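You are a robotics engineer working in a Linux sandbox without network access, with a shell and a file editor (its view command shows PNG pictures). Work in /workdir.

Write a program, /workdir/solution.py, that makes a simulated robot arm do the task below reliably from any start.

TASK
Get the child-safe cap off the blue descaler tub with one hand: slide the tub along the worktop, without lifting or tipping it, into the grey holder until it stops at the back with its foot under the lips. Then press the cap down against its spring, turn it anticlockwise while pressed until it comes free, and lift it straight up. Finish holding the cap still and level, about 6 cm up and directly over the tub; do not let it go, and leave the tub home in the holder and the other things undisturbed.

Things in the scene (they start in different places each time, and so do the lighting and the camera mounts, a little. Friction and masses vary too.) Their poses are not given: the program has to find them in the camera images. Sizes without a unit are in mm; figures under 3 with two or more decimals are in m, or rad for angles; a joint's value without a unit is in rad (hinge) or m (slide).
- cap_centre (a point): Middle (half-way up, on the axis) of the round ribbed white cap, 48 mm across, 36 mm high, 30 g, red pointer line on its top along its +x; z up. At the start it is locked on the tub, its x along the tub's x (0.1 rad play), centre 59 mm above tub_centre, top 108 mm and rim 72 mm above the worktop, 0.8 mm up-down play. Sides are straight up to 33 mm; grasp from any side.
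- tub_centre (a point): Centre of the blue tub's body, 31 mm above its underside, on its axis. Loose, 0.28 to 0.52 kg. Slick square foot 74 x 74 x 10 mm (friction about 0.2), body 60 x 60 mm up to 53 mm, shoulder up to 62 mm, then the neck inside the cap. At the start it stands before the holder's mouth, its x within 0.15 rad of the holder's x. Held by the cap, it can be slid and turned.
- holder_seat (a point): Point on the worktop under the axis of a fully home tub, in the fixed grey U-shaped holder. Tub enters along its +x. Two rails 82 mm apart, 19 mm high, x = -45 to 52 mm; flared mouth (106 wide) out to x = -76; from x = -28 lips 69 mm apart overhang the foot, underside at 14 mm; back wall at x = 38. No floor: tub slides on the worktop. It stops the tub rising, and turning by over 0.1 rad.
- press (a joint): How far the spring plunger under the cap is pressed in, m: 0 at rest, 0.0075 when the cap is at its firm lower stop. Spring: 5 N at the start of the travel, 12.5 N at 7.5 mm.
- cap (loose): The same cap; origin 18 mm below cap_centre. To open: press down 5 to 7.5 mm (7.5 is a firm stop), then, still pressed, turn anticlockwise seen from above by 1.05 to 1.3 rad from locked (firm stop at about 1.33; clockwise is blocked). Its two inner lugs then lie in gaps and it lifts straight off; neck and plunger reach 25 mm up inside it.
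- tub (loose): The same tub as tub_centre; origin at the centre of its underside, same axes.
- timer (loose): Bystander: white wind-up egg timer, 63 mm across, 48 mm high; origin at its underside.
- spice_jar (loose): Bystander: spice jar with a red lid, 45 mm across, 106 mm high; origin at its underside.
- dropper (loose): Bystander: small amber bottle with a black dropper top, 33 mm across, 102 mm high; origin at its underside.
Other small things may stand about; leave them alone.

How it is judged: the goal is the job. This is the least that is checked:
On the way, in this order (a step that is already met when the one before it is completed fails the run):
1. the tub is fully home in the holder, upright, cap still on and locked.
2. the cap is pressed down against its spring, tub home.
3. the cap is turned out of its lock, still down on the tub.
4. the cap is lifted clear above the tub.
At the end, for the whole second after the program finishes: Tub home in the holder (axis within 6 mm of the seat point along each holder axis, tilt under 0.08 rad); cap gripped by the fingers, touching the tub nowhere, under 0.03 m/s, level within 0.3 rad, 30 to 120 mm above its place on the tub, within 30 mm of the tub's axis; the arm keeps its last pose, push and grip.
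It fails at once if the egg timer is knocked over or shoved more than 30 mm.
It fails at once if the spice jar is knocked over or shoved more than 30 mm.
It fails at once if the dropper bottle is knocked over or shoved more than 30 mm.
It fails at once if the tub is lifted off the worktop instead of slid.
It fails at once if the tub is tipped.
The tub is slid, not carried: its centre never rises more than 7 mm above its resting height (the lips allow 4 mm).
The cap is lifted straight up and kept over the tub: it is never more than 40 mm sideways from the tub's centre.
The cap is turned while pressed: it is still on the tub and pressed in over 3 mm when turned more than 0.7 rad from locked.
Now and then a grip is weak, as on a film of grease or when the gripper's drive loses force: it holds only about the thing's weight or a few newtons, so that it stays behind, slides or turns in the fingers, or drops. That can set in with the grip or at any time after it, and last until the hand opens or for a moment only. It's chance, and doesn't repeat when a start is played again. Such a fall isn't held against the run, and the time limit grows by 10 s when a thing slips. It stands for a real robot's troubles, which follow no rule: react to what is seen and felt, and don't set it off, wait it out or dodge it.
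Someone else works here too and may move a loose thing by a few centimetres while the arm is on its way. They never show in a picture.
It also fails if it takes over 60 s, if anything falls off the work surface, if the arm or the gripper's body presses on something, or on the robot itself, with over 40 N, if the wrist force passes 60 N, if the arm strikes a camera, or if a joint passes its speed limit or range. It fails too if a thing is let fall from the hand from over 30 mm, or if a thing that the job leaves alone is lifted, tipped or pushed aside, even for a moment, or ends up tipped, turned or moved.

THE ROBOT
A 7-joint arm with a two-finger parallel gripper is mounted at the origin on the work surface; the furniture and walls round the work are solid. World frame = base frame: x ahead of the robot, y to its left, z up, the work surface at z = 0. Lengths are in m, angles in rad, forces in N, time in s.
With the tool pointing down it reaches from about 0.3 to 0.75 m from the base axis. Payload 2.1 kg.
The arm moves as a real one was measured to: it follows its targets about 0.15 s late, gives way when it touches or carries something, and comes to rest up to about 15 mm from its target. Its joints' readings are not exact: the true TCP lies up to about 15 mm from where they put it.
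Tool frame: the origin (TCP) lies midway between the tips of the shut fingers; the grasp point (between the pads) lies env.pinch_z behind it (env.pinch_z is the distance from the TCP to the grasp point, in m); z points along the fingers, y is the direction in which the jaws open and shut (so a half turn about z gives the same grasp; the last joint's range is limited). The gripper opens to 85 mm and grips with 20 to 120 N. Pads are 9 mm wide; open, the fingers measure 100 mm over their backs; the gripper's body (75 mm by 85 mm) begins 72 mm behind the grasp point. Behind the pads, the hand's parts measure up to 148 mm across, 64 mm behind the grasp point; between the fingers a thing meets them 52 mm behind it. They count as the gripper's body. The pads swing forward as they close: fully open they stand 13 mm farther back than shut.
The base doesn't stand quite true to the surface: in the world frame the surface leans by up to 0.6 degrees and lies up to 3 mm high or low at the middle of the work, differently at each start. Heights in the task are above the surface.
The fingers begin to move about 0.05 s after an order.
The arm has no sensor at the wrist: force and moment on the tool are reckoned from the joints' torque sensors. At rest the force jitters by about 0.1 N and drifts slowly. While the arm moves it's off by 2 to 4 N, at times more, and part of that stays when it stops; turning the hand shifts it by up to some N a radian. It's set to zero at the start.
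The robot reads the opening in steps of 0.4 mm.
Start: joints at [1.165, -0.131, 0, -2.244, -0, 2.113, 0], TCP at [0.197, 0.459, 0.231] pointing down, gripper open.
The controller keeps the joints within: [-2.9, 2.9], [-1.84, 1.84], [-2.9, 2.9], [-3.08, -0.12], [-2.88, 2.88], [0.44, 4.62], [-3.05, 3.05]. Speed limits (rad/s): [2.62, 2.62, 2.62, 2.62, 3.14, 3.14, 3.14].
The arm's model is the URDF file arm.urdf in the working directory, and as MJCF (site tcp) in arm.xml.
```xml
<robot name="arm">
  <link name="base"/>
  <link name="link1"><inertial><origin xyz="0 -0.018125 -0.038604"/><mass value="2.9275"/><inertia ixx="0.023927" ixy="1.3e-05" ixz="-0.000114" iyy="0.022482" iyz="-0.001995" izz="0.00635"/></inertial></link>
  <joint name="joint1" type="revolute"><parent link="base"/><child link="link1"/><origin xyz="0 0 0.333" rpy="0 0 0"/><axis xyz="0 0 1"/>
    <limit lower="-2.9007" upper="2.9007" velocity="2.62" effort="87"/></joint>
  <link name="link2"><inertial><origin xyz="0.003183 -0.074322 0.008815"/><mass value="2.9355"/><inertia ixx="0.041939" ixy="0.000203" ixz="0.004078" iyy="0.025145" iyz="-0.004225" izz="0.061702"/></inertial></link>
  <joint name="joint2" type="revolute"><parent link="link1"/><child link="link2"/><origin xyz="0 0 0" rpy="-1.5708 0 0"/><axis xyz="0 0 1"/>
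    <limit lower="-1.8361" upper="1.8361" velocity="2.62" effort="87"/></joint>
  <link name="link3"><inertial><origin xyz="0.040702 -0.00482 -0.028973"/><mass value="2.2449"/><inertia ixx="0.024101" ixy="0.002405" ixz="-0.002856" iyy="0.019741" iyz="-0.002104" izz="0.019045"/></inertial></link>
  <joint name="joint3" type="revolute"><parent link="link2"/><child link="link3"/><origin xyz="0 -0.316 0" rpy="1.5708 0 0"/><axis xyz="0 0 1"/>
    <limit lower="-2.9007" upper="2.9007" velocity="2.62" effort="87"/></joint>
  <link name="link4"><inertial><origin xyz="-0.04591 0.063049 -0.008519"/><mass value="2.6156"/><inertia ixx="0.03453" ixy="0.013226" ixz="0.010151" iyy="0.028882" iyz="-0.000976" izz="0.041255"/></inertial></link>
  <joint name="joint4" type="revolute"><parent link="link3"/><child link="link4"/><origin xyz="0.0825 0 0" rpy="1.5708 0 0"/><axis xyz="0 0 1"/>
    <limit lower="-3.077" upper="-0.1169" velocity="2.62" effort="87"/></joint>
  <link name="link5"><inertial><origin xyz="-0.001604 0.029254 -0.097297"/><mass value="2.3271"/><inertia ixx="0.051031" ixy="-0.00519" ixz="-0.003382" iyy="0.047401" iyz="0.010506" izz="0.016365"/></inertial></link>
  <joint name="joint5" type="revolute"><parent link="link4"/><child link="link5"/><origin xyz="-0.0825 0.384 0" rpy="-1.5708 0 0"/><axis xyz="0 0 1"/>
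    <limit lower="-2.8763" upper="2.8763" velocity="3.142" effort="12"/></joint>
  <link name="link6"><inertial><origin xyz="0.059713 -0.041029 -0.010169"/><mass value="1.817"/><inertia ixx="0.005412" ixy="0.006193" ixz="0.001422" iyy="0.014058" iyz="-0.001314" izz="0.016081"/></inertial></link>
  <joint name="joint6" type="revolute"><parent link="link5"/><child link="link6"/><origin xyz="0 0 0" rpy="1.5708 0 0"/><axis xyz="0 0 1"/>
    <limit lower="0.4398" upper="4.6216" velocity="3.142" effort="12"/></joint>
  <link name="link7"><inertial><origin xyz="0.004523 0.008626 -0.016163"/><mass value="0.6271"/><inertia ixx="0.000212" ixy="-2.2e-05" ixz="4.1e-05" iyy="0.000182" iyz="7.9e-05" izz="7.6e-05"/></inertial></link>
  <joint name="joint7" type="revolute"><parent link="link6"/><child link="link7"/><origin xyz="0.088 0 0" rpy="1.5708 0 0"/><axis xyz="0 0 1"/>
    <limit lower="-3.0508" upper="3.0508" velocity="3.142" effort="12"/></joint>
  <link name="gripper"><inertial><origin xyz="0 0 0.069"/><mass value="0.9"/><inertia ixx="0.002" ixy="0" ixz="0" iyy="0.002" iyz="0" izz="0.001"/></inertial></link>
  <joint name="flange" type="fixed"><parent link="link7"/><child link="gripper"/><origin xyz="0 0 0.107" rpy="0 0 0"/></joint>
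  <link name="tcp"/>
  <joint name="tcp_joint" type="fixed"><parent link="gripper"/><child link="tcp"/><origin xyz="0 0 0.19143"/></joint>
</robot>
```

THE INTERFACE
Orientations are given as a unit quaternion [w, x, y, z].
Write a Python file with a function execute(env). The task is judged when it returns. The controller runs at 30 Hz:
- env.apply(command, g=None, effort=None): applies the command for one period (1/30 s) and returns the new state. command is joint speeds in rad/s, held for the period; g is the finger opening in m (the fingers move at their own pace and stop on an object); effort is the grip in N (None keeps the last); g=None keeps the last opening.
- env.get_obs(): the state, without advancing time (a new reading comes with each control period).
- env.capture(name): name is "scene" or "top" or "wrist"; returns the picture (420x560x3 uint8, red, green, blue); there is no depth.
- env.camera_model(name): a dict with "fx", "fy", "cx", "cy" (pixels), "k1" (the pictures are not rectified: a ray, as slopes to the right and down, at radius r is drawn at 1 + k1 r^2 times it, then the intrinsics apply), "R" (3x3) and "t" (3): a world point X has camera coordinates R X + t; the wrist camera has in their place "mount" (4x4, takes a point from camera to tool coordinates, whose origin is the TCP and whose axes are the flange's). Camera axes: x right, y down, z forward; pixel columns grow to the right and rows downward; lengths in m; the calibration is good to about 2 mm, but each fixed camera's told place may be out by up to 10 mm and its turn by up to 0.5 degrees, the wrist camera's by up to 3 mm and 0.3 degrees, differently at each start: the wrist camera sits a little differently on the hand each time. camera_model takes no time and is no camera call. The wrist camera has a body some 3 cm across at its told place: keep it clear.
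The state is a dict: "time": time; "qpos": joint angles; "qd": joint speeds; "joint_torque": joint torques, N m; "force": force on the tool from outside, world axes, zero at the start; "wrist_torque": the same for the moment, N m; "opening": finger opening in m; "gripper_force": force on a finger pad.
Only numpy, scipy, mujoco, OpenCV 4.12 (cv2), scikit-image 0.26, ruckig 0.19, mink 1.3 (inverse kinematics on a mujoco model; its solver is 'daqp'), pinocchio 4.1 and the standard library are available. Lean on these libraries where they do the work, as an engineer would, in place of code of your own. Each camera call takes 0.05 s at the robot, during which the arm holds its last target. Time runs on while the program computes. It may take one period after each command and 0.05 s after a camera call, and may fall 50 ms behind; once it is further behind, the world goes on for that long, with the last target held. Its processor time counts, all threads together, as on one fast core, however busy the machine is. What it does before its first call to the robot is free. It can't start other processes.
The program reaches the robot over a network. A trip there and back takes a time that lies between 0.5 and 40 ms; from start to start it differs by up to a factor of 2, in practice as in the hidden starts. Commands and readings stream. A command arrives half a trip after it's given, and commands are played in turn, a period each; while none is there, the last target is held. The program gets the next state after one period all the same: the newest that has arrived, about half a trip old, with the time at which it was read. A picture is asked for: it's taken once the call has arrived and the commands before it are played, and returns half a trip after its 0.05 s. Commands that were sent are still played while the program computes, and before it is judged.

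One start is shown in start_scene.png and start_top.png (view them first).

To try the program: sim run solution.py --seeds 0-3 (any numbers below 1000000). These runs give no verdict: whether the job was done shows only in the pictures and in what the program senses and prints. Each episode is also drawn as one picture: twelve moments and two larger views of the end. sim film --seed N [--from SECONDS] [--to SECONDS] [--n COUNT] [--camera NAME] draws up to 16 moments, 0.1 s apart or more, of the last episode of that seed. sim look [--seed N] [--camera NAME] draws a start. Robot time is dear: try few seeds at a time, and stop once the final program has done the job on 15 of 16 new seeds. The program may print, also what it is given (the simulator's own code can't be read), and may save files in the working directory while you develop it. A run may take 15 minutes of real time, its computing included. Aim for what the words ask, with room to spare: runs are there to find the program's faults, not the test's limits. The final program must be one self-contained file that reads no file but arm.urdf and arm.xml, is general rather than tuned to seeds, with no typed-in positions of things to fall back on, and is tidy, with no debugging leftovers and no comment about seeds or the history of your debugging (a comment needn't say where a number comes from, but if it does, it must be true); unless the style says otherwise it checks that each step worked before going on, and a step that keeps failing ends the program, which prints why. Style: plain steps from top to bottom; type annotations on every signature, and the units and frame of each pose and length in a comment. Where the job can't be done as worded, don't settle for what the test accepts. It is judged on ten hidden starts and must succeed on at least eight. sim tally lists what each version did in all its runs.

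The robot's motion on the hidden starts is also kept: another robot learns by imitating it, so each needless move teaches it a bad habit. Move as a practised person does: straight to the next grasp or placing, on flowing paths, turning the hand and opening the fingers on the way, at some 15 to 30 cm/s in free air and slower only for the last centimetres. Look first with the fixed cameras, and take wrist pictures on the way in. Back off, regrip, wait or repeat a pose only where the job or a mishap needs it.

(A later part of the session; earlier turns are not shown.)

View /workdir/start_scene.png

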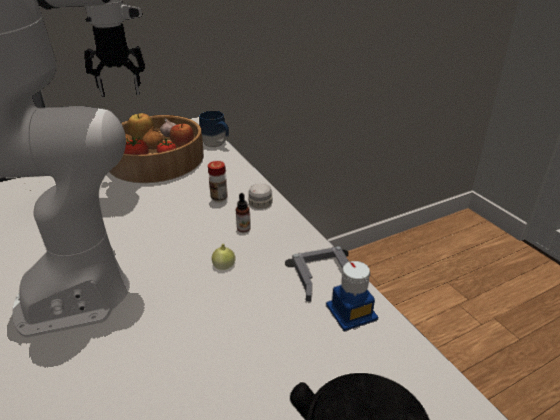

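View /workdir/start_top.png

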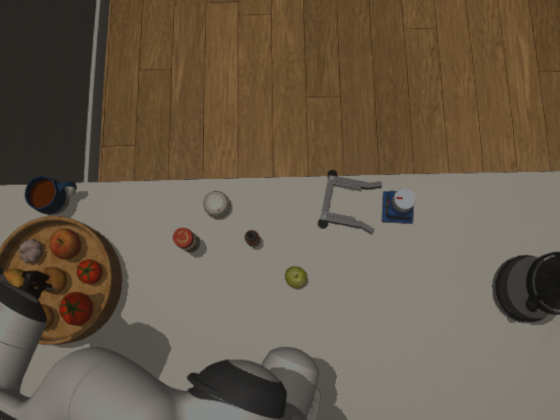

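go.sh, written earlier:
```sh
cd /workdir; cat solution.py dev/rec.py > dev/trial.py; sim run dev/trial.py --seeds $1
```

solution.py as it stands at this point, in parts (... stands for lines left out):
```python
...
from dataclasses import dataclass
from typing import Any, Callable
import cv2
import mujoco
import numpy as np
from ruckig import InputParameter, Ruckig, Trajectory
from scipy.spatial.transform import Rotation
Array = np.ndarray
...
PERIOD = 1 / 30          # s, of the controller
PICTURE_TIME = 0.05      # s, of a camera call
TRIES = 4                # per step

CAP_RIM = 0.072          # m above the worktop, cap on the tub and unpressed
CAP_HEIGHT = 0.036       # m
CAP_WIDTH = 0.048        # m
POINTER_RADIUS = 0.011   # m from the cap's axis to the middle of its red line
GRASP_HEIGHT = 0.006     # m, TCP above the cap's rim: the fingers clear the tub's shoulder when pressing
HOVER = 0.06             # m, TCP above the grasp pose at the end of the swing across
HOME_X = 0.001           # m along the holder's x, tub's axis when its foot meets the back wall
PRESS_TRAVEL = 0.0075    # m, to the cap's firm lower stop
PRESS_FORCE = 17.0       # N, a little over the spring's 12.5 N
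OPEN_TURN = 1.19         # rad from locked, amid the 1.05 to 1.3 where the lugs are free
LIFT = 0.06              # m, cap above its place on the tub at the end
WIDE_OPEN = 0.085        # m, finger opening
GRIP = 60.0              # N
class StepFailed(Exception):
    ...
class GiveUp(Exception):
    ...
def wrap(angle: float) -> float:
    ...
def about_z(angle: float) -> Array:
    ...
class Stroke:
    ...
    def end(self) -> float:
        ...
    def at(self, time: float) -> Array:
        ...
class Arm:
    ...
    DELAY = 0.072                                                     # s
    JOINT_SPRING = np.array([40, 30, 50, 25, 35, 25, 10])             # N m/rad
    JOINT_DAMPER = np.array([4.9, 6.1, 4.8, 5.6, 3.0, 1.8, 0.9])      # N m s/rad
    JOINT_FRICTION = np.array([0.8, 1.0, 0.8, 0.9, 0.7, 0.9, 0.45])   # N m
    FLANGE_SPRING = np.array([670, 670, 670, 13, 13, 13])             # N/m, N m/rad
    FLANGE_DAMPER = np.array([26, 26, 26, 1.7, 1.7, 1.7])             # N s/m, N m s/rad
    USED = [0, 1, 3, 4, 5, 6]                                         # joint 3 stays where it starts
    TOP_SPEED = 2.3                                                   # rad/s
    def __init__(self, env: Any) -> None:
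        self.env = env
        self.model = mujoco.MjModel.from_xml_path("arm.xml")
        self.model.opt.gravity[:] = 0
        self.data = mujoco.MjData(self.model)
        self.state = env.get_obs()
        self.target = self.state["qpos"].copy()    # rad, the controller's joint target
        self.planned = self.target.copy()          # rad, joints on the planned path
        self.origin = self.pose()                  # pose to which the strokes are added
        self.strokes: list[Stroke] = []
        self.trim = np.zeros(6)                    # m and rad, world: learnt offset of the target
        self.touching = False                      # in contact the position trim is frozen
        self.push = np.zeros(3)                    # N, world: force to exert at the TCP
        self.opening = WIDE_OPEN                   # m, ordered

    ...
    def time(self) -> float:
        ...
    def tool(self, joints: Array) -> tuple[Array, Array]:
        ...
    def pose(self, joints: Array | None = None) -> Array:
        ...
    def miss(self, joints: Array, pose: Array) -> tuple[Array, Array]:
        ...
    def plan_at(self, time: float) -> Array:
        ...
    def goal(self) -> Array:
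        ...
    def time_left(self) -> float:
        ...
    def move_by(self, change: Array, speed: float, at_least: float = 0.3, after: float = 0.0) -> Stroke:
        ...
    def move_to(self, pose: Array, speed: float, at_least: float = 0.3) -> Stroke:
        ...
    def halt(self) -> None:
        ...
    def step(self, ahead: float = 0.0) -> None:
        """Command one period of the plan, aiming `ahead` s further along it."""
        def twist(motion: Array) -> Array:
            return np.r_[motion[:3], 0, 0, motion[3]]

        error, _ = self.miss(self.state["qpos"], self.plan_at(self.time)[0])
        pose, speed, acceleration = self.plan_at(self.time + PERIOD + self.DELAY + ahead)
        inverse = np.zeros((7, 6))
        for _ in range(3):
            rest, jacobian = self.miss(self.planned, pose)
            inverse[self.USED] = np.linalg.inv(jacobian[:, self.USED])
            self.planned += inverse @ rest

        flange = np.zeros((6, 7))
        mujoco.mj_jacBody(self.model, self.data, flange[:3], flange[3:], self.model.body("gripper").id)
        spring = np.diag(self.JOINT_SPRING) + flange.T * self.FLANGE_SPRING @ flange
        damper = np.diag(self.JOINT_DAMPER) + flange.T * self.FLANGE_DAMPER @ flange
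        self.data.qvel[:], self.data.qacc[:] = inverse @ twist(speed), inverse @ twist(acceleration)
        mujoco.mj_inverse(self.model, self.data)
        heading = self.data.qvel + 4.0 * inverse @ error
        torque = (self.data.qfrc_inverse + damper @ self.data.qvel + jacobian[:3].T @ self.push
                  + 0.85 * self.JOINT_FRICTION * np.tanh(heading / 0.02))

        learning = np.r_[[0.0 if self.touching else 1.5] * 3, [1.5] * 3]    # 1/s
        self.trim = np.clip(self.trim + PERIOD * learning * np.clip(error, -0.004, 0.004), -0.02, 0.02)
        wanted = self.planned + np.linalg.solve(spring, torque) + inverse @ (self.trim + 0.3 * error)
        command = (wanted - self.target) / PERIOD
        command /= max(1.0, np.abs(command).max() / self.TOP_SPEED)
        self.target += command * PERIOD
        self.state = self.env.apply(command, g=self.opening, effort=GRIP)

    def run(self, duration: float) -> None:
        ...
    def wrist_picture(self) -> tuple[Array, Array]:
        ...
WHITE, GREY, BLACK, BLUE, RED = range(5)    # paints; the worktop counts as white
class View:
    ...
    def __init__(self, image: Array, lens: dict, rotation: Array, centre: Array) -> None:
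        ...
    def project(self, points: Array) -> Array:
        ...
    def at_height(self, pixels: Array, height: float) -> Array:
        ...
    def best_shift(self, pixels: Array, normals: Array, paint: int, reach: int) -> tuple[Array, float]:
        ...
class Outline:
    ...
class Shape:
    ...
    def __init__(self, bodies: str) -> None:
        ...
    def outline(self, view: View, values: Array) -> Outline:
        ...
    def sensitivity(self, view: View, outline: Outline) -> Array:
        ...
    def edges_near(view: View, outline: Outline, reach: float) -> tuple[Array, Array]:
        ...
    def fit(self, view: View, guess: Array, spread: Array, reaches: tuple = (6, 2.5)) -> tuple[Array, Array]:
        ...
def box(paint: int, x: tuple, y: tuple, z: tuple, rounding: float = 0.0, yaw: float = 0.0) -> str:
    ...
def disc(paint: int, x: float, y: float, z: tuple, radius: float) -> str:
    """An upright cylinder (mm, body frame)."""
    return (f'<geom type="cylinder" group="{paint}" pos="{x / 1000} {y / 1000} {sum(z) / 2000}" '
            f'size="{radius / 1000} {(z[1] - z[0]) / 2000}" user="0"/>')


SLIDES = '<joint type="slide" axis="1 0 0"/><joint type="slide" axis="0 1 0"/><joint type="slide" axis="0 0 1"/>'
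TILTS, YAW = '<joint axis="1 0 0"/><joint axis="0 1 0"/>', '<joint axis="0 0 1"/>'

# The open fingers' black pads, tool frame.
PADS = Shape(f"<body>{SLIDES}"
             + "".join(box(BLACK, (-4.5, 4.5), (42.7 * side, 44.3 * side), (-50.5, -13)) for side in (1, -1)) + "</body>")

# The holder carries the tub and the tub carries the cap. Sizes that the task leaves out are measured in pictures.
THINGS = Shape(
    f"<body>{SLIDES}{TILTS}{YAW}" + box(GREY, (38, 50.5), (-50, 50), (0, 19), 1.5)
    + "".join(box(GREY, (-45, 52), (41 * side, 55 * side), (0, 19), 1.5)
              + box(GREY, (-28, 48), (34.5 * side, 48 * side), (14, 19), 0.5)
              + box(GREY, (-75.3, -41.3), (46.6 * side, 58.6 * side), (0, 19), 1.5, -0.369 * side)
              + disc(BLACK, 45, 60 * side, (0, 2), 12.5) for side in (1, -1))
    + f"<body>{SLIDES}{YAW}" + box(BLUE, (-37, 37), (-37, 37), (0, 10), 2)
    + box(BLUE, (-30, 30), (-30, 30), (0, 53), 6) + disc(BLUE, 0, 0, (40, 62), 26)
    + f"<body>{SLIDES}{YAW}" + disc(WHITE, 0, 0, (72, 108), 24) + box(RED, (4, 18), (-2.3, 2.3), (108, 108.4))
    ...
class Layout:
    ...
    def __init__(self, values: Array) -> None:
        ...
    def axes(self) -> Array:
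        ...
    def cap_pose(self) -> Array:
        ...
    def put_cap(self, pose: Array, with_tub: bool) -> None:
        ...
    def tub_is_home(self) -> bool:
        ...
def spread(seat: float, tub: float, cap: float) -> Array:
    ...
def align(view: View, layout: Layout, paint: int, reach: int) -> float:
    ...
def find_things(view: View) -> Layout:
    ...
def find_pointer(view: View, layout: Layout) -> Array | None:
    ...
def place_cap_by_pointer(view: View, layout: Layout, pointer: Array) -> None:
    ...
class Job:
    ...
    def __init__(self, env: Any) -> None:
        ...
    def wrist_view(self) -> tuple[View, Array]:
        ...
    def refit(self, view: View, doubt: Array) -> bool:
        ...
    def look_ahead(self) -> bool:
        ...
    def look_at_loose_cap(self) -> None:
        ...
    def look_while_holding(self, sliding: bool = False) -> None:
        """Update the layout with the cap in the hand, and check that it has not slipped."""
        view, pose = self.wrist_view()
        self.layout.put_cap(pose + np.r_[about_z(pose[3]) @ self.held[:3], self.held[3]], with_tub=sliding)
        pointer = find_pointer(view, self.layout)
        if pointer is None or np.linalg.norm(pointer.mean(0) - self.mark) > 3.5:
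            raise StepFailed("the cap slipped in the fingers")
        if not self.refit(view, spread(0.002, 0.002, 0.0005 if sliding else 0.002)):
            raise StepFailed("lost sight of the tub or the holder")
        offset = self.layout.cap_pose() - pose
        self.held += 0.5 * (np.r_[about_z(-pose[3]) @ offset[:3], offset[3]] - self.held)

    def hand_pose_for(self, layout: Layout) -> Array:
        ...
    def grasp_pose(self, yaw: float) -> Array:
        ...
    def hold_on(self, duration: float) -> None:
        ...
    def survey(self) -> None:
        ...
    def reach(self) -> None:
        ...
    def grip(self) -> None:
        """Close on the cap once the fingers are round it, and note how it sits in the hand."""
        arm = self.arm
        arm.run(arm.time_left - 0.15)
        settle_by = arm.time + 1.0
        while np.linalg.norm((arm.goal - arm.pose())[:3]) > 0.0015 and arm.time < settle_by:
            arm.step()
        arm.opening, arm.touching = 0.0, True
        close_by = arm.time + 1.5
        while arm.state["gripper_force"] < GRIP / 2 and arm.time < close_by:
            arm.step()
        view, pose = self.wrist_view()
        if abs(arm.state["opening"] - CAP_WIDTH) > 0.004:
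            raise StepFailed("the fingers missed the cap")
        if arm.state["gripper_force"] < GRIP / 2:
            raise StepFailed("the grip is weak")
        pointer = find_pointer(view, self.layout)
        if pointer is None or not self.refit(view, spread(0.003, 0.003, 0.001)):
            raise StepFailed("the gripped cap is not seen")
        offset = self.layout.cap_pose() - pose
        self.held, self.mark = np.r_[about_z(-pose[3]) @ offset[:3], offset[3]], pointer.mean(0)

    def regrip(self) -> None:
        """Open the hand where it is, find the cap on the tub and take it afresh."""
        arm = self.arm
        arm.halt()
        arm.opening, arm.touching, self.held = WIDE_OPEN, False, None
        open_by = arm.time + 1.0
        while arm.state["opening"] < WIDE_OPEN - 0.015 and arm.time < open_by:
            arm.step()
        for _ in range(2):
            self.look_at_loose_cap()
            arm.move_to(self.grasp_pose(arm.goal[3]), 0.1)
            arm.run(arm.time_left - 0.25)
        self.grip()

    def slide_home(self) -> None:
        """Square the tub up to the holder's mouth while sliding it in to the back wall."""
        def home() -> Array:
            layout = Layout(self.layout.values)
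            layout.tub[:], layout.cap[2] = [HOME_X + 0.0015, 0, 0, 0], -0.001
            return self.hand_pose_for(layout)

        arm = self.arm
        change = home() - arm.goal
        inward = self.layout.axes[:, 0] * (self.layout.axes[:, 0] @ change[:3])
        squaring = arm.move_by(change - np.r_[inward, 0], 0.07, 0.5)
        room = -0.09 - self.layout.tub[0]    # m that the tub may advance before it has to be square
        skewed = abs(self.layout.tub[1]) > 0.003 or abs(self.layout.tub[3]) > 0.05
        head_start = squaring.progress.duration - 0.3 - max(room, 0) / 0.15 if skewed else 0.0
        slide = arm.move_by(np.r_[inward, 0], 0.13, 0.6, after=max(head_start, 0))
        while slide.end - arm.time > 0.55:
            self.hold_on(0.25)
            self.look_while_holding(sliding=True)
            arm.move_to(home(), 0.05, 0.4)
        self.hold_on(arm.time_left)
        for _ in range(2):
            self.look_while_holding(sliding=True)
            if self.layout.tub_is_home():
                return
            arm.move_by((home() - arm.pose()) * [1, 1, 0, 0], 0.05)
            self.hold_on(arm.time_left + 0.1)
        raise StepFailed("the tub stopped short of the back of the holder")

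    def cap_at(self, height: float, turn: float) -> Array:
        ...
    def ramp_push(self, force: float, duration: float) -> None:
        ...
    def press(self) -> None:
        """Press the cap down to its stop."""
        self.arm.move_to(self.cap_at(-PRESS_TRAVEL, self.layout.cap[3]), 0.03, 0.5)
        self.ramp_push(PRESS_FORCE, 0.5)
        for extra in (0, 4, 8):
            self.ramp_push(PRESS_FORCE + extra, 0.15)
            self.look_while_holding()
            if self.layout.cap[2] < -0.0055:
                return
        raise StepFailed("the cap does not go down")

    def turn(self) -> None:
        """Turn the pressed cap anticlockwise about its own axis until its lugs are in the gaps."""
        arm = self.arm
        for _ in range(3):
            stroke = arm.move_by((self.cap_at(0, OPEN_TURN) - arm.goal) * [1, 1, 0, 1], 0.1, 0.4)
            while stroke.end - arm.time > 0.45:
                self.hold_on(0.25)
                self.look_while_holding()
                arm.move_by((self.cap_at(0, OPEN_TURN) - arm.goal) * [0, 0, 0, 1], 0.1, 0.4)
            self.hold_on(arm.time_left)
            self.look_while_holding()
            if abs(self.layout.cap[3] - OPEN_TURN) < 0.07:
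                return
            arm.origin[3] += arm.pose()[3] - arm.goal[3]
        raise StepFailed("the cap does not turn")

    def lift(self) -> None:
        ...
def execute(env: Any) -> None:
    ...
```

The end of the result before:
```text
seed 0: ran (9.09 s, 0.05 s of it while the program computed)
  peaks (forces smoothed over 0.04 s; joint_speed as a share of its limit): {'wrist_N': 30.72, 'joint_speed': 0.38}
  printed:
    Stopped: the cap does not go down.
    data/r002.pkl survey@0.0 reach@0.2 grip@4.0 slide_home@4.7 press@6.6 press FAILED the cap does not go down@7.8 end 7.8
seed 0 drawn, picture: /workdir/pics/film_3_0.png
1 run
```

```bash
cd /workdir; python dev/show.py 2
```

View /workdir/dev/a.png

View /workdir/pics/film_3_0.png

```text
mount [-2.8 -0.   2. ] [ -75.1   25.6 -171.3]
0.00 == survey
0.00    FIT seat[ 442.  -184.4   -0.3] ang[  -2.    -1.  1201.1] tub[-124.5    8.6   -0.    72.1] cap[  0.1   0.1  -0.  -13.3] [ 86  86  88 100]
0.13 [ 197.4  459.4  230.1 1165. ] err[-0.  -0.  -0.   2.  -0.9 -0. ] v0 F[ 0.  -0.1 -0. ] op85.4 gf0 push0
0.19 == reach
0.29 [ 197.3  459.3  230.1 1165. ] err[ 0.   0.   0.   2.1 -0.9 -0. ] v0 F[-0.1 -0.4  0.1] op85.1 gf0 push0
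0.39 [ 197.1  458.   229.2 1164.3] err[ 0.6 -0.2  0.7  3.2 -1.4 -2.4] v3 F[-0.6  1.   1. ] op85.1 gf0 push0
0.49 [ 198.7  451.6  227.3 1153.5] err[ 0.8 -0.8  1.7  2.2 -1.  -5.9] v11 F[-1.8  3.3 -0.4] op85.1 gf0 push0
0.59 [ 202.9  436.3  225.1 1122.7] err[ 0.5 -0.9  2.1  1.3 -0.6 -6.4] v21 F[-0.3  3.4 -2.2] op85.1 gf0 push0
0.69 [ 208.8  412.8  222.5 1075.1] err[ 0.6 -0.9  1.8  0.6 -0.3 -6.3] v27 F[-1.4  2.6 -0.3] op85.1 gf0 push0
0.79 [ 215.2  384.9  219.5 1018.4] err[ 1.2 -1.   1.4 -0.1  0.  -6.6] v30 F[ 0.1  2.2 -0.1] op85.1 gf0 push0
0.89 [222.1 356.  216.3 959.8] err[ 1.7 -1.   1.1 -0.   0.  -6.5] v30 F[ 0.1  2.8 -2.8] op85.1 gf0 push0
0.99 [229.5 326.5 213.  900.9] err[ 1.6 -0.4  0.9  0.9 -0.7 -6.2] v30 F[ 1.5  2.  -1.3] op85.1 gf0 push0
1.09 [237.3 297.6 209.7 840.2] err[ 1.  -0.4  0.6 -0.   0.  -4.1] v30 F[ 0.5  0.8 -0.5] op85.1 gf0 push0
1.19 [245.1 269.2 206.4 777.9] err[ 0.6 -0.8  0.4 -2.1  1.9 -0.4] v29 F[ 1.2  2.  -0.8] op85.1 gf0 push0
1.29 [252.8 240.8 202.9 718.3] err[ 0.2 -1.3  0.4 -4.   4.2  0.6] v30 F[-0.2 -0.  -0. ] op85.1 gf0 push0
1.39 [260.2 211.7 199.5 659.6] err[ 0.1 -1.1  0.3 -4.1  5.   0.7] v30 F[ 1.5  1.9 -2.2] op85.1 gf0 push0
1.49 [267.5 182.3 196.5 601. ] err[ 0.1 -0.6 -0.2 -3.8  5.5  0.7] v30 F[ 2.3  0.7 -0.7] op85.1 gf0 push0
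1.59 [275.  153.2 193.5 542.3] err[-0.  -0.3 -0.7 -3.8  6.7  0.8] v30 F[ 1.5  1.5 -0.5] op85.1 gf0 push0
1.69 [282.1 124.  190.3 483.5] err[ 0.1 -0.1 -1.1 -3.3  7.6  1. ] v30 F[ 0.7 -0.3 -1. ] op85.1 gf0 push0
1.79 [288.6  94.7 187.  424.7] err[ 1.   0.3 -1.3 -1.8  5.4  1.2] v30 F[ 2.1  0.1 -1.2] op85.1 gf0 push0
1.89 [295.9  65.8 183.5 365.9] err[ 1.   0.3 -1.3 -0.9  4.   1.4] v30 F[ 3.   0.5 -0.5] op85.1 gf0 push0
1.99 [303.6  37.  179.8 307.2] err[ 0.6  0.3 -1.1 -0.5  4.2  1.5] v30 F[ 2.4 -0.8 -1.4] op85.1 gf0 push0
2.09 [310.8   8.1 175.6 248.6] err[ 0.7  0.4 -0.5 -0.1  3.9  1.5] v30 F[ 2.1  0.1 -1.8] op85.1 gf0 push0
2.19 [318.  -20.7 171.9 190. ] err[ 0.8  0.3 -0.3  0.2  3.2  1.5] v30 F[ 3.1 -1.7  0.4] op85.1 gf0 push0
2.29 [325.6 -49.5 168.5 131.5] err[ 0.5  0.1 -0.4  0.3  2.3  1.4] v30 F[ 2.1 -1.1 -0.5] op85.1 gf0 push0
2.39 [333.3 -78.2 165.   73. ] err[ 0.1 -0.1 -0.4  0.2  1.   1.3] v30 F[ 2.4 -1.6 -0.6] op85.1 gf0 push0
2.49 [ 340.9 -107.   161.    14.5] err[-0.2 -0.2 -0.  -0.2 -0.6  1.2] v30 F[ 2.9 -2.8 -2.2] op85.1 gf0 push0
2.56    FIT seat[ 444.  -189.7    3.7] ang[  -5.1   -1.1 1205.5] tub[-128.2    9.6    0.    61.6] cap[  0.4   0.1  -0.1 -87.7] [ 74  65  88 100]
2.64 [ 352.4 -150.8  155.1  -75.3] err[-0.8  0.4  0.7 -0.7 -1.7  3.1] v33 F[ 4.2 -1.7  0.2] op85.1 gf0 push0
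2.74 [ 359.6 -179.3  151.1 -131.2] err[-0.6 -0.1  1.1 -2.  -3.9  0.5] v29 F[ 2.2 -1.4 -0.6] op85.1 gf0 push0
2.77    FIT seat[ 441.9 -190.2    6.9] ang[  -7.3   -6.9 1206.7] tub[-126.    10.1   -0.1   60.5] cap[  0.5   0.3  -0.2 -67.6] [94 75 82 94]
2.89 [ 371.2 -226.1  147.7 -216.7] err[-1.1  0.7  0.7 -1.1 -1.8 -2. ] v34 F[ 3.4 -4.3  0.1] op85.1 gf0 push0
2.99 [ 378.  -256.3  145.9 -270.5] err[-0.8 -0.1  0.8 -1.  -1.4 -4.8] v29 F[ 2.9 -3.9 -1.6] op85.1 gf0 push0
3.02    FIT seat[ 440.9 -190.9    6.2] ang[  -5.5   -8.4 1202.9] tub[-125.4    9.5   -0.1   65.9] cap[  0.5   0.4  -0.1 -85.4] [89 82 95 71]
3.14 [ 386.1 -289.3  145.6 -336.2] err[-2.  -0.2  0.1  1.9  2.6 -3.8] v15 F[ 2.4 -7.9 -0.8] op85.1 gf0 push0
3.24 [ 388.4 -299.2  145.3 -358.2] err[-2.3 -0.4 -0.2  2.   2.7 -3.8] v6 F[ 3.7 -5.1  0.8] op85.1 gf0 push0
3.27    FIT seat[ 440.4 -191.6    6. ] ang[  -4.7   -8.1 1204.6] tub[-124.9    9.9   -0.    66.5] cap[  0.5   0.3  -0.1 -77.1] [92 84 96 71]
3.40 [ 387.4 -303.3  139.3 -367.8] err[-0.9 -0.1  0.4 -1.2 -1.6 -1.9] v6 F[ 2.  -4.6  0.8] op85.1 gf0 push0
3.50    FIT seat[ 440.4 -191.3    6.3] ang[  -4.6   -8.1 1204.5] tub[-124.7    9.9    0.1   66.4] cap[  0.4   0.3  -0.1 -68.1] [88 86 95 71]
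3.50 [ 387.3 -303.9  132.3 -368.9] err[-1.1  0.3 -0.3 -1.8 -2.2 -0.9] v9 F[ 2.5 -4.   1.7] op85.1 gf0 push0
3.65 [ 387.3 -303.9  116.3 -368.9] err[-1.6  0.2 -0.4 -1.1 -1.4 -0.9] v11 F[ 3.2 -4.6  0. ] op85.1 gf0 push0
3.75    FIT seat[ 440.8 -190.6    6. ] ang[  -4.    -7.4 1205.6] tub[-124.9    9.9    0.2   66.3] cap[  0.4   0.3  -0.1 -73.3] [87 87 87 71]
3.75 [ 387.  -303.7  105.4 -368.9] err[-1.3  0.2 -0.7 -0.8 -1.1 -0.8] v11 F[ 2.7 -4.5 -1.1] op85.1 gf0 push0
3.90 [ 386.6 -303.4   91.9 -368.9] err[-0.8  0.1 -0.6 -0.5 -0.6 -0.8] v7 F[ 3.4 -5.2  0.1] op85.1 gf0 push0
4.00    FIT seat[ 440.9 -190.4    6.4] ang[  -4.1   -7.8 1204.5] tub[-124.7    9.8    0.2   68. ] cap[  0.4   0.3  -0.  -68.1] [82 73 85 71]
4.00 [ 386.7 -303.4   86.9 -368.9] err[-0.8  0.3 -0.6 -0.4 -0.6 -0.8] v3 F[ 2.3 -4.   1. ] op85.1 gf0 push0
4.05 == grip
4.15 [ 386.7 -303.4   84.4 -368.9] err[-0.4  0.5 -0.2 -1.1 -1.4 -0.8] v0 F[ 3.7 -4.4  0.6] op85.1 gf0 push0
4.25 [ 386.6 -303.4   84.3 -368.9] err[-0.3  0.6 -0.  -1.2 -1.5 -0.8] v0 F[ 4.1 -4.5  0.9] op85.1 gf0 push0
4.35 [ 386.6 -303.4   84.3 -368.9] err[-0.3  0.8  0.2 -1.2 -1.5 -0.9] v0 F[ 4.  -4.7  0.4] op83.6 gf0 push0
4.45 [ 386.6 -303.4   84.3 -368.9] err[-0.2  0.8  0.3 -1.2 -1.5 -0.9] v0 F[ 4.  -4.7  0.2] op69.1 gf0 push0
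4.55 [ 386.6 -303.4   84.3 -368.9] err[-0.2  0.8  0.3 -1.2 -1.5 -0.9] v0 F[ 4.  -4.8  0.5] op53.9 gf0 push0
4.65    FIT seat[ 440.9 -190.4    6.6] ang[  -4.6   -9.2 1206.2] tub[-124.8    9.8    0.2   65.2] cap[ -0.6   0.6   0.4 -56.1] [87 82 81 71]
4.65 [ 386.7 -303.5   84.7 -368.9] err[-0.4  0.9 -0.1 -0.7 -0.9 -0.9] v1 F[ 1.6 -3.8  4.5] op45.6 gf62 push0
4.71 == slide_home
4.81 [ 386.7 -303.4   84.8 -368.9] err[-0.3  0.9 -0.2 -0.7 -0.9 -0.9] v0 F[ 3.1 -5.   0.5] op45.6 gf61 push0
4.91 [ 386.7 -303.4   84.8 -371.3] err[ 0.   0.7 -0.3 -0.7 -0.9 -0.6] v0 F[ 2.9 -4.8  0.6] op45.6 gf61 push0
4.97    FIT seat[ 441.  -190.2    6.3] ang[  -5.3   -9.6 1205.8] tub[-125.     9.7    0.2   65.7] cap[ -0.6   0.6   0.5 -67.9] [87 80 81 71]
5.06 [ 388.4 -303.4   84.8 -391.3] err[ 1.3  0.3 -0.6 -0.1 -0.2  1.4] v3 F[ 1.8 -6.4  1.3] op45.6 gf61 push0
5.16 [ 392.2 -302.    84.8 -408.7] err[ 1.4  0.5 -1.   0.7  0.9  0.2] v5 F[-1.1 -7.7  1.4] op45.6 gf61 push0
5.26 [ 397.2 -297.3   84.8 -428.3] err[ 1.3  1.2 -1.4  1.1  1.4  0.5] v9 F[  1.5 -10.4   2. ] op45.6 gf61 push0
5.33    FIT seat[ 441.  -189.7    6.6] ang[ -10.6   -5.1 1207.5] tub[-112.     1.8    0.4    6.9] cap[  0.6   0.    0.8 -42.8] [88 75 81 71]
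5.41 [ 406.1 -284.    84.8 -445.9] err[-0.3  2.9 -1.8  1.5  2.   1.8] v13 F[  1.7 -10.    3.5] op45.6 gf62 push0
5.51 [ 411.7 -272.6   84.9 -446.9] err[-1.2  3.6 -1.9  2.   3.1  2.1] v12 F[ 2.3 -9.5  1.7] op45.6 gf62 push0
5.61 [ 416.7 -260.4   84.9 -444.5] err[-1.2  3.9 -2.   2.1  3.3  2.2] v14 F[ 1.3 -8.6  3.3] op45.6 gf62 push0
5.67    FIT seat[ 441.3 -189.2    7.2] ang[ -12.    -5.8 1207.3] tub[-67.9  -1.4   0.4   2.7] cap[  0.8  -0.    0.9 -33.2] [92 71 83 76]
5.76 [ 424.3 -240.1   85.  -436.7] err[-1.   3.  -2.4  1.3  2.3  1.9] v15 F[ 0.9 -7.5  2.3] op45.6 gf62 push0
5.86 [ 429.1 -227.2   85.  -433.4] err[-0.9  2.7 -2.5  1.   1.8  1.2] v13 F[ 3.4 -8.7  3.7] op45.6 gf62 push0
5.96 [ 433.9 -215.5   85.  -433.7] err[-0.8  3.3 -2.6  0.9  1.8  1.3] v13 F[  2.  -10.2   4.7] op45.6 gf62 push0
6.03    FIT seat[ 441.9 -187.9    8. ] ang[ -13.4   -7.7 1205.7] tub[-21.4  -1.8   0.5  10.5] cap[  0.8  -0.1   1.  -32.6] [85 60 77 88]
6.12 [ 441.1 -198.6   85.  -434.8] err[-1.4  3.6 -2.5  0.7  1.5  1.7] v10 F[ 2.2 -8.3  3.4] op45.6 gf62 push0
6.22 [ 444.  -192.1   85.  -434.8] err[-1.8  3.5 -2.5  0.7  1.5  1.5] v5 F[  3.5 -10.1   4. ] op45.6 gf62 push0
6.32 [ 445.4 -188.7   85.  -436.2] err[-1.9  3.4 -2.4  0.7  1.5  1.1] v2 F[ 1.9 -7.6  4.6] op45.6 gf62 push0
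6.42 [ 446.  -187.3   85.  -438.7] err[-1.9  3.2 -2.2  0.6  1.5  0.5] v1 F[ 2.  -8.9  4.7] op45.6 gf62 push0
6.52 [ 446.1 -187.1   85.  -439.4] err[-1.9  3.2 -2.2  0.6  1.5 -0.1] v0 F[ 1.9 -8.8  4.9] op45.6 gf62 push0
6.58    FIT seat[ 441.7 -188.9    7.4] ang[ -13.5   -8.  1203.6] tub[ 1.1 -2.9  0.4 11.4] cap[  0.9  -0.1   1.1 -47. ] [62 97 84 76]
6.63 == press
6.67 [ 446.1 -187.1   85.  -439.4] err[-1.9  3.2 -2.2  0.6  1.5 -0.1] v0 F[ 1.8 -8.5  4.9] op45.6 gf62 push-1
6.77 [ 446.  -187.1   84.9 -439.4] err[-1.8  3.1 -2.1  0.6  1.3 -0.1] v0 F[ 2.8 -8.8  4.6] op45.6 gf62 push-5
6.87 [ 445.8 -187.    84.5 -439.4] err[-1.5  2.9 -1.9  0.7  1.5 -0.2] v1 F[ 3.6 -7.2  5.1] op45.6 gf62 push-8
6.97 [ 445.7 -186.9   82.2 -439.4] err[-1.2  2.3 -0.4  0.5  1.2 -0.6] v3 F[ 4.1 -7.6  8.4] op45.6 gf62 push-11
7.07 [ 445.6 -186.9   78.4 -439.4] err[-0.8  1.4  2.  -0.1 -0.2 -1.1] v4 F[ 4.3 -6.1 11.4] op45.6 gf62 push-15
7.17 [ 445.9 -187.    77.4 -439.4] err[-0.7  0.6  1.4 -0.  -0.1 -1.7] v0 F[-0.3 -3.5 20.6] op46.0 gf63 push-17
7.27 [ 445.9 -187.    77.4 -439.4] err[-0.4 -0.3  0.1 -0.1 -0.2 -2.3] v0 F[-0.2 -3.2 21.7] op46.0 gf63 push-17
7.30    FIT seat[ 441.5 -188.7    7. ] ang[ -13.7   -8.6 1203.4] tub[ 1.1 -2.8  0.3 10.6] cap[  1.    0.1  -4.9 -37.8] [62 97 82 88]
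7.42 [ 445.9 -187.    77.3 -439.4] err[-0.1 -1.  -0.9 -0.1 -0.2 -2.6] v0 F[-0.  -3.5 22. ] op46.0 gf63 push-19
7.52    FIT seat[ 441.4 -188.6    6.9] ang[ -13.8   -9.2 1203.6] tub[ 1.  -2.7  0.1 10.5] cap[  0.9   0.   -4.5 -33.6] [62 97 82 88]
7.52 [ 445.8 -187.    77.3 -439.4] err[-0.  -1.  -0.9 -0.2 -0.4 -2.7] v0 F[-0.  -3.1 25.8] op46.0 gf64 push-21
7.67 [ 445.8 -187.    77.2 -439.4] err[ 0.  -1.1 -0.9 -0.2 -0.6 -2.7] v0 F[ 0.  -2.8 28.2] op46.0 gf64 push-24
7.73    FIT seat[ 441.3 -188.6    6.7] ang[ -13.9   -9.7 1203.7] tub[ 1.  -2.7 -0.   9.7] cap[  0.9   0.   -4.1 -31.6] [63 97 83 88]
7.79 == press FAILED the cap does not go down
```

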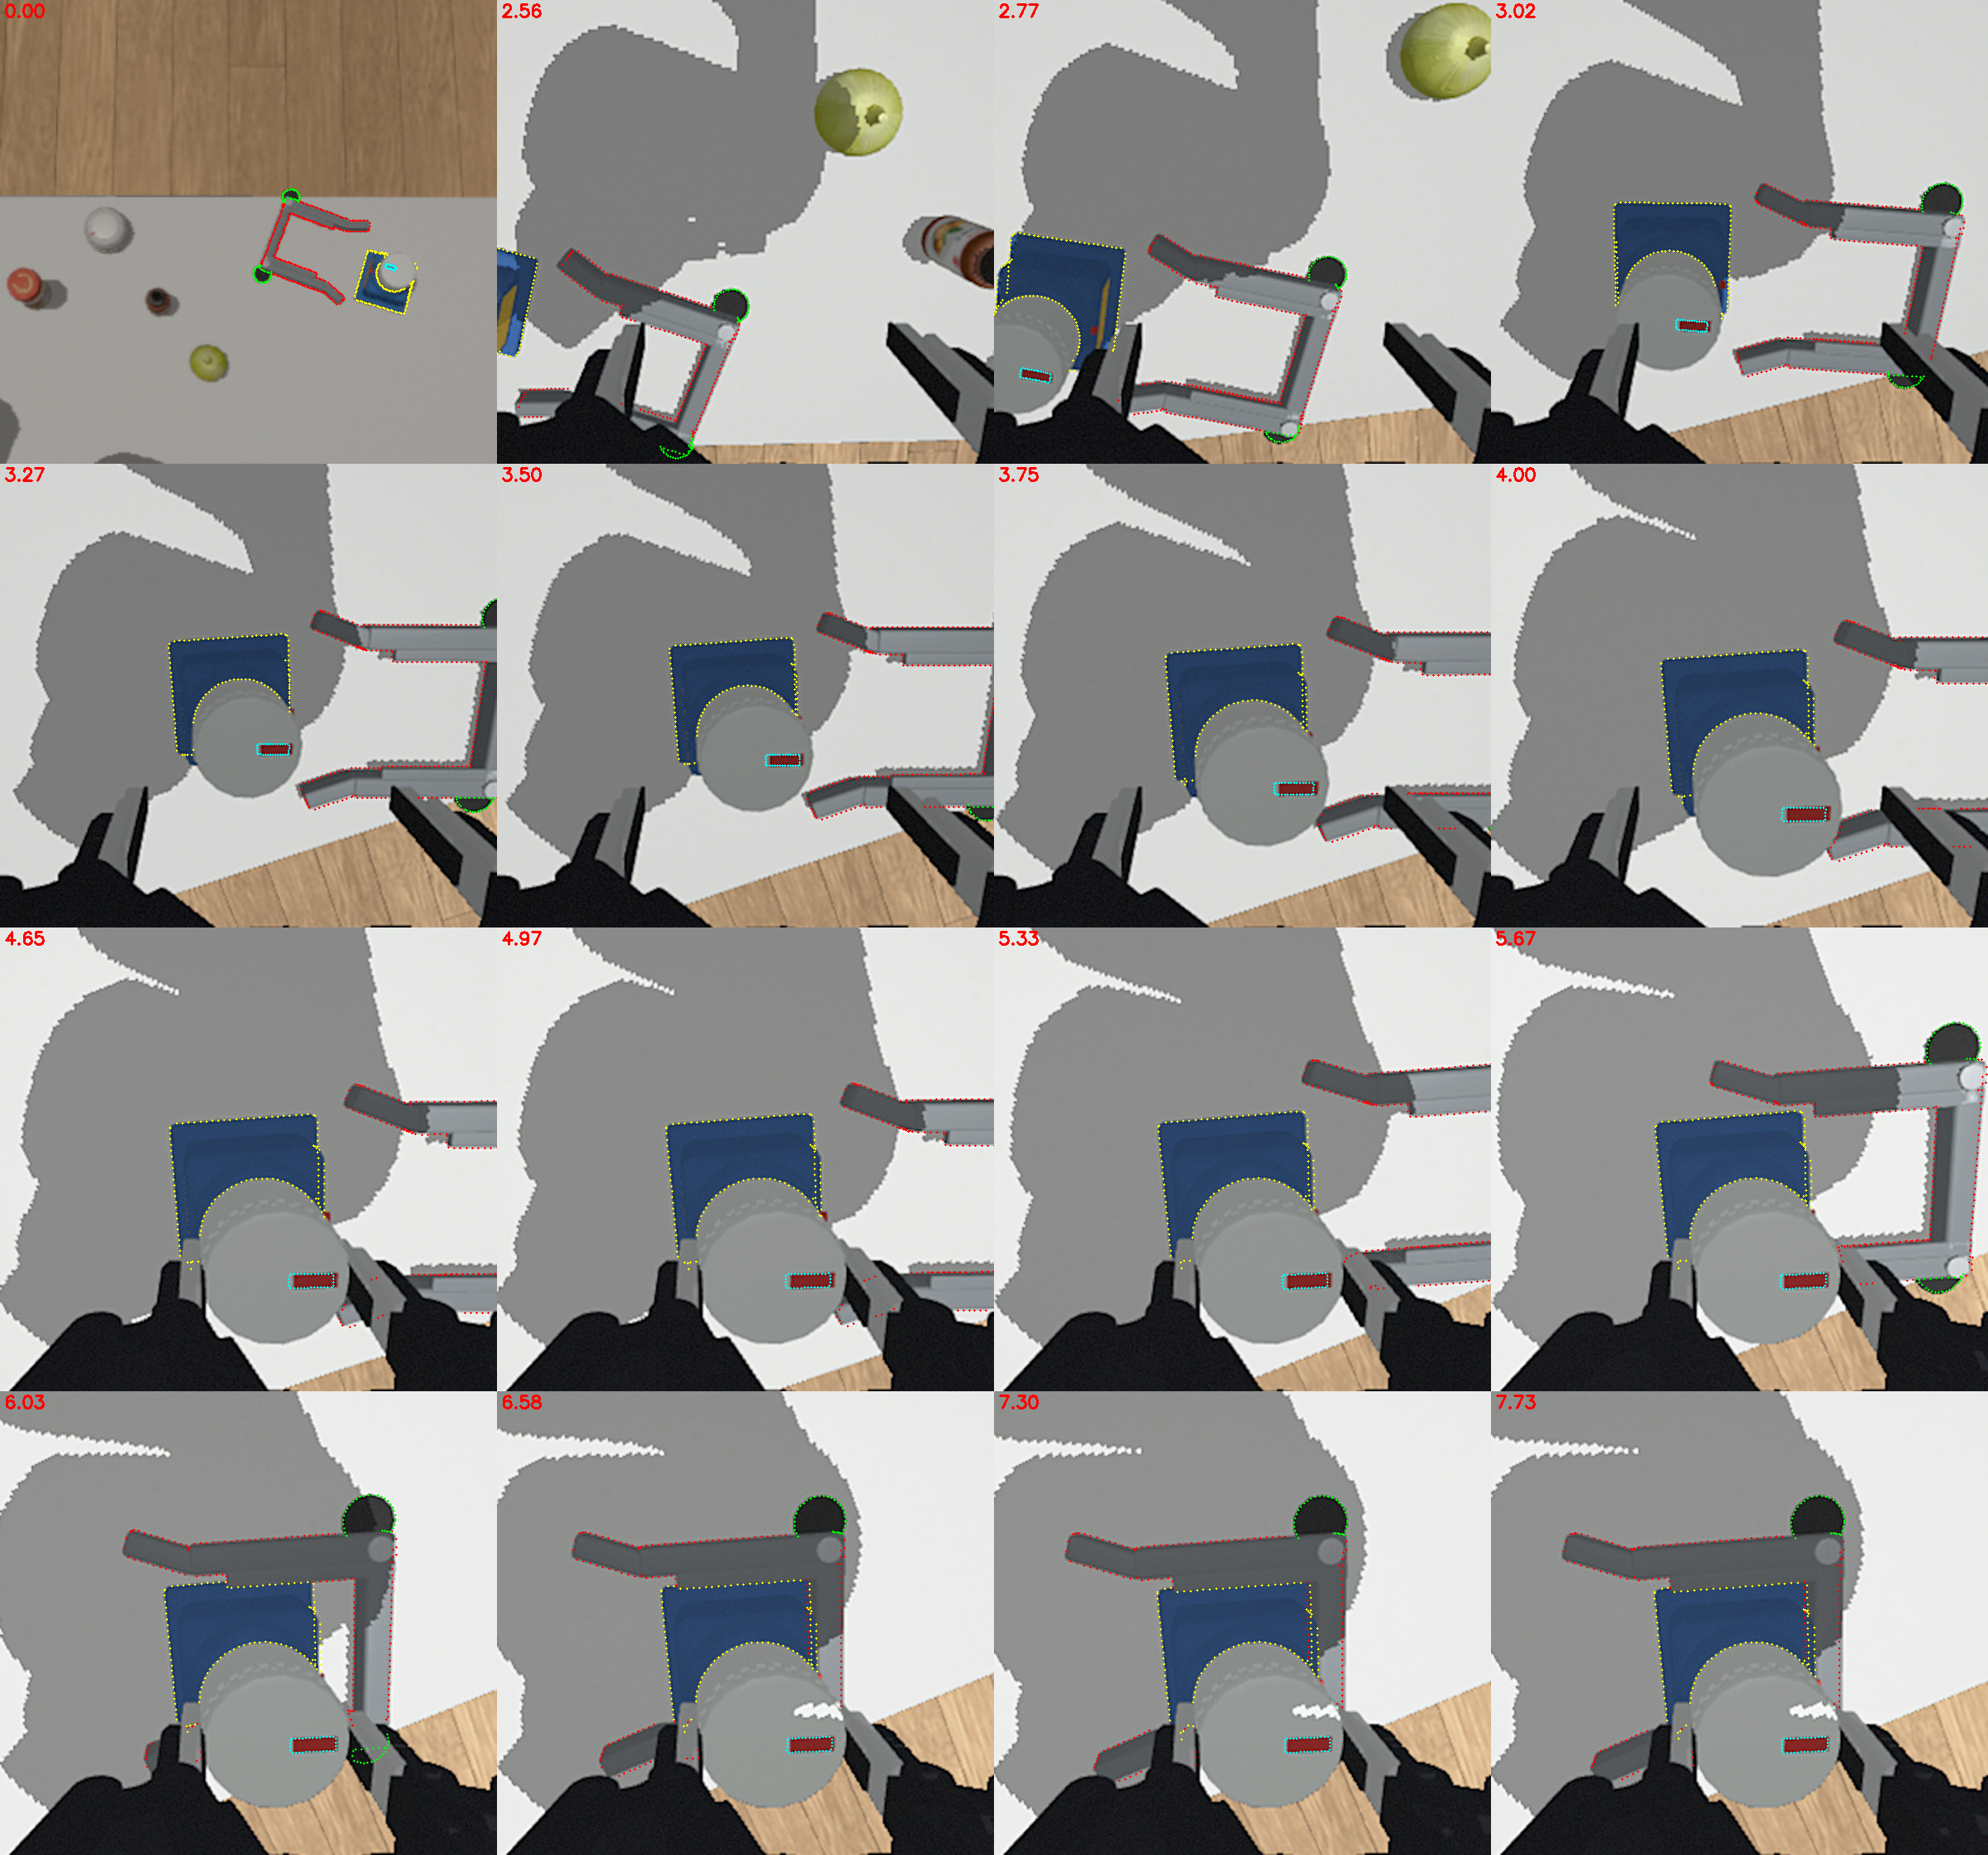

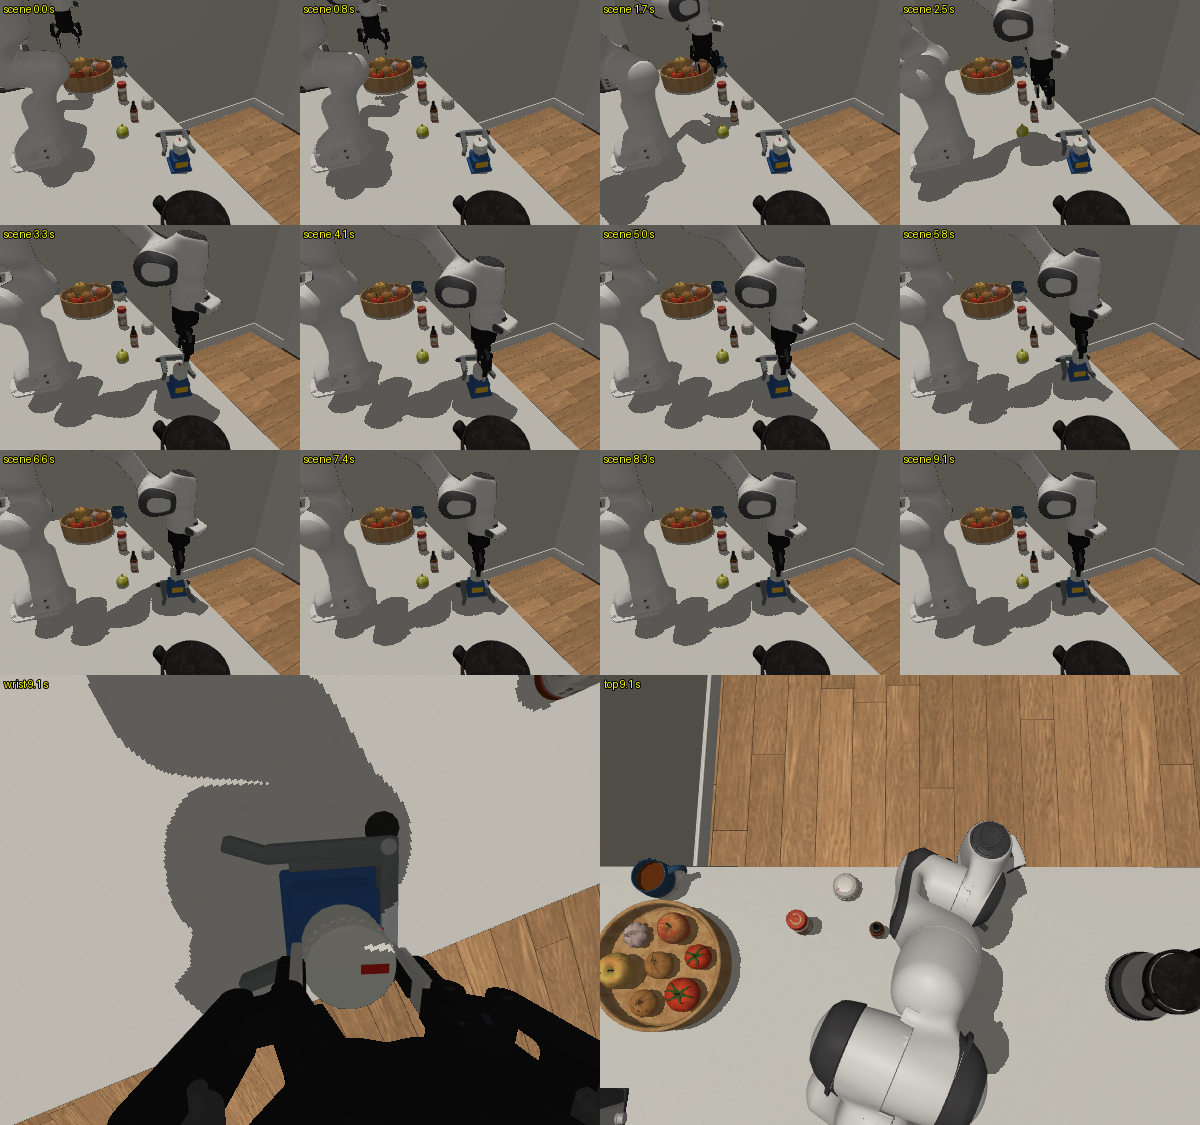

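```bash
cd /workdir; python - <<'E'
s=open('solution.py').read()
def rep(a,b):
    global s
    assert s.count(a)==1,a
    s=s.replace(a,b)
rep("box(RED, (4, 18)","box(RED, (6, 20)")
rep("POINTER_RADIUS = 0.011","POINTER_RADIUS = 0.013")
rep("        self.touching = False                      # in contact the position trim is frozen\n","        self.free = np.ones(3)                     # 1 for each world axis that nothing blocks: only those are trimmed\n")
rep("np.r_[[0.0 if self.touching else 1.5] * 3, [1.5] * 3]","np.r_[2.0 * self.free, [1.5] * 3]")
rep("arm.opening, arm.touching = 0.0, True","arm.opening, arm.free[2] = 0.0, 0")
rep("arm.opening, arm.touching, self.held = WIDE_OPEN, False, None","arm.opening, arm.free[:] = WIDE_OPEN, 1")
rep("""        self.hold_on(arm.time_left)
        for _ in range(2):
            self.look_while_holding(sliding=True)""","""        self.hold_on(arm.time_left - 0.2)
        arm.free[:] = 0
        self.hold_on(arm.time_left - 0.1)
        for _ in range(2):
            self.look_while_holding(sliding=True)""")
rep("""0.0005 if sliding else 0.002)):
            raise StepFailed("lost sight of the tub or the holder")
        offset = self.layout.cap_pose() - pose
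        self.held += 0.5 * (np.r_[about_z(-pose[3]) @ offset[:3], offset[3]] - self.held)
""","""0.0005)):
            raise StepFailed("lost sight of the tub or the holder")
""")
rep("[HOME_X + 0.0015, 0, 0, 0], -0.001","[HOME_X + 0.001, 0, 0, 0], -0.0005")
rep("self.layout.cap[2] < -0.0055","self.layout.cap[2] < -0.005")
open('solution.py','w').write(s)
E
bash dev/go.sh 1-3
```

```text
seed 1: ran (12.3 s, 0.06 s of it while the program computed)
  peaks (forces smoothed over 0.04 s; joint_speed as a share of its limit): {'wrist_N': 22.21, 'joint_speed': 0.46}
  printed:
    Done
    data/r003.pkl survey@0.0 reach@0.2 grip@4.1 slide_home@4.7 press@6.5 turn@7.3 lift@9.2 end 11.0
seed 2: ran (12.3 s, 0.05 s of it while the program computed)
  peaks (forces smoothed over 0.04 s; joint_speed as a share of its limit): {'wrist_N': 23.0, 'joint_speed': 0.46}
  printed:
    Done
    data/r005.pkl survey@0.0 reach@0.2 grip@4.1 slide_home@4.7 press@6.5 turn@7.3 lift@9.2 end 11.0
seed 3: ran (12.35 s, 0.07 s of it while the program computed)
  peaks (forces smoothed over 0.04 s; joint_speed as a share of its limit): {'wrist_N': 20.98, 'joint_speed': 0.46}
  printed:
    Done
    data/r004.pkl survey@0.0 reach@0.2 grip@4.2 slide_home@4.8 press@6.8 turn@7.5 lift@9.5 end 11.1
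seed 1 drawn, picture: /workdir/pics/film_6_1.png
seed 2 drawn, picture: /workdir/pics/film_6_2.png
seed 3 drawn, picture: /workdir/pics/film_6_3.png
3 run
```

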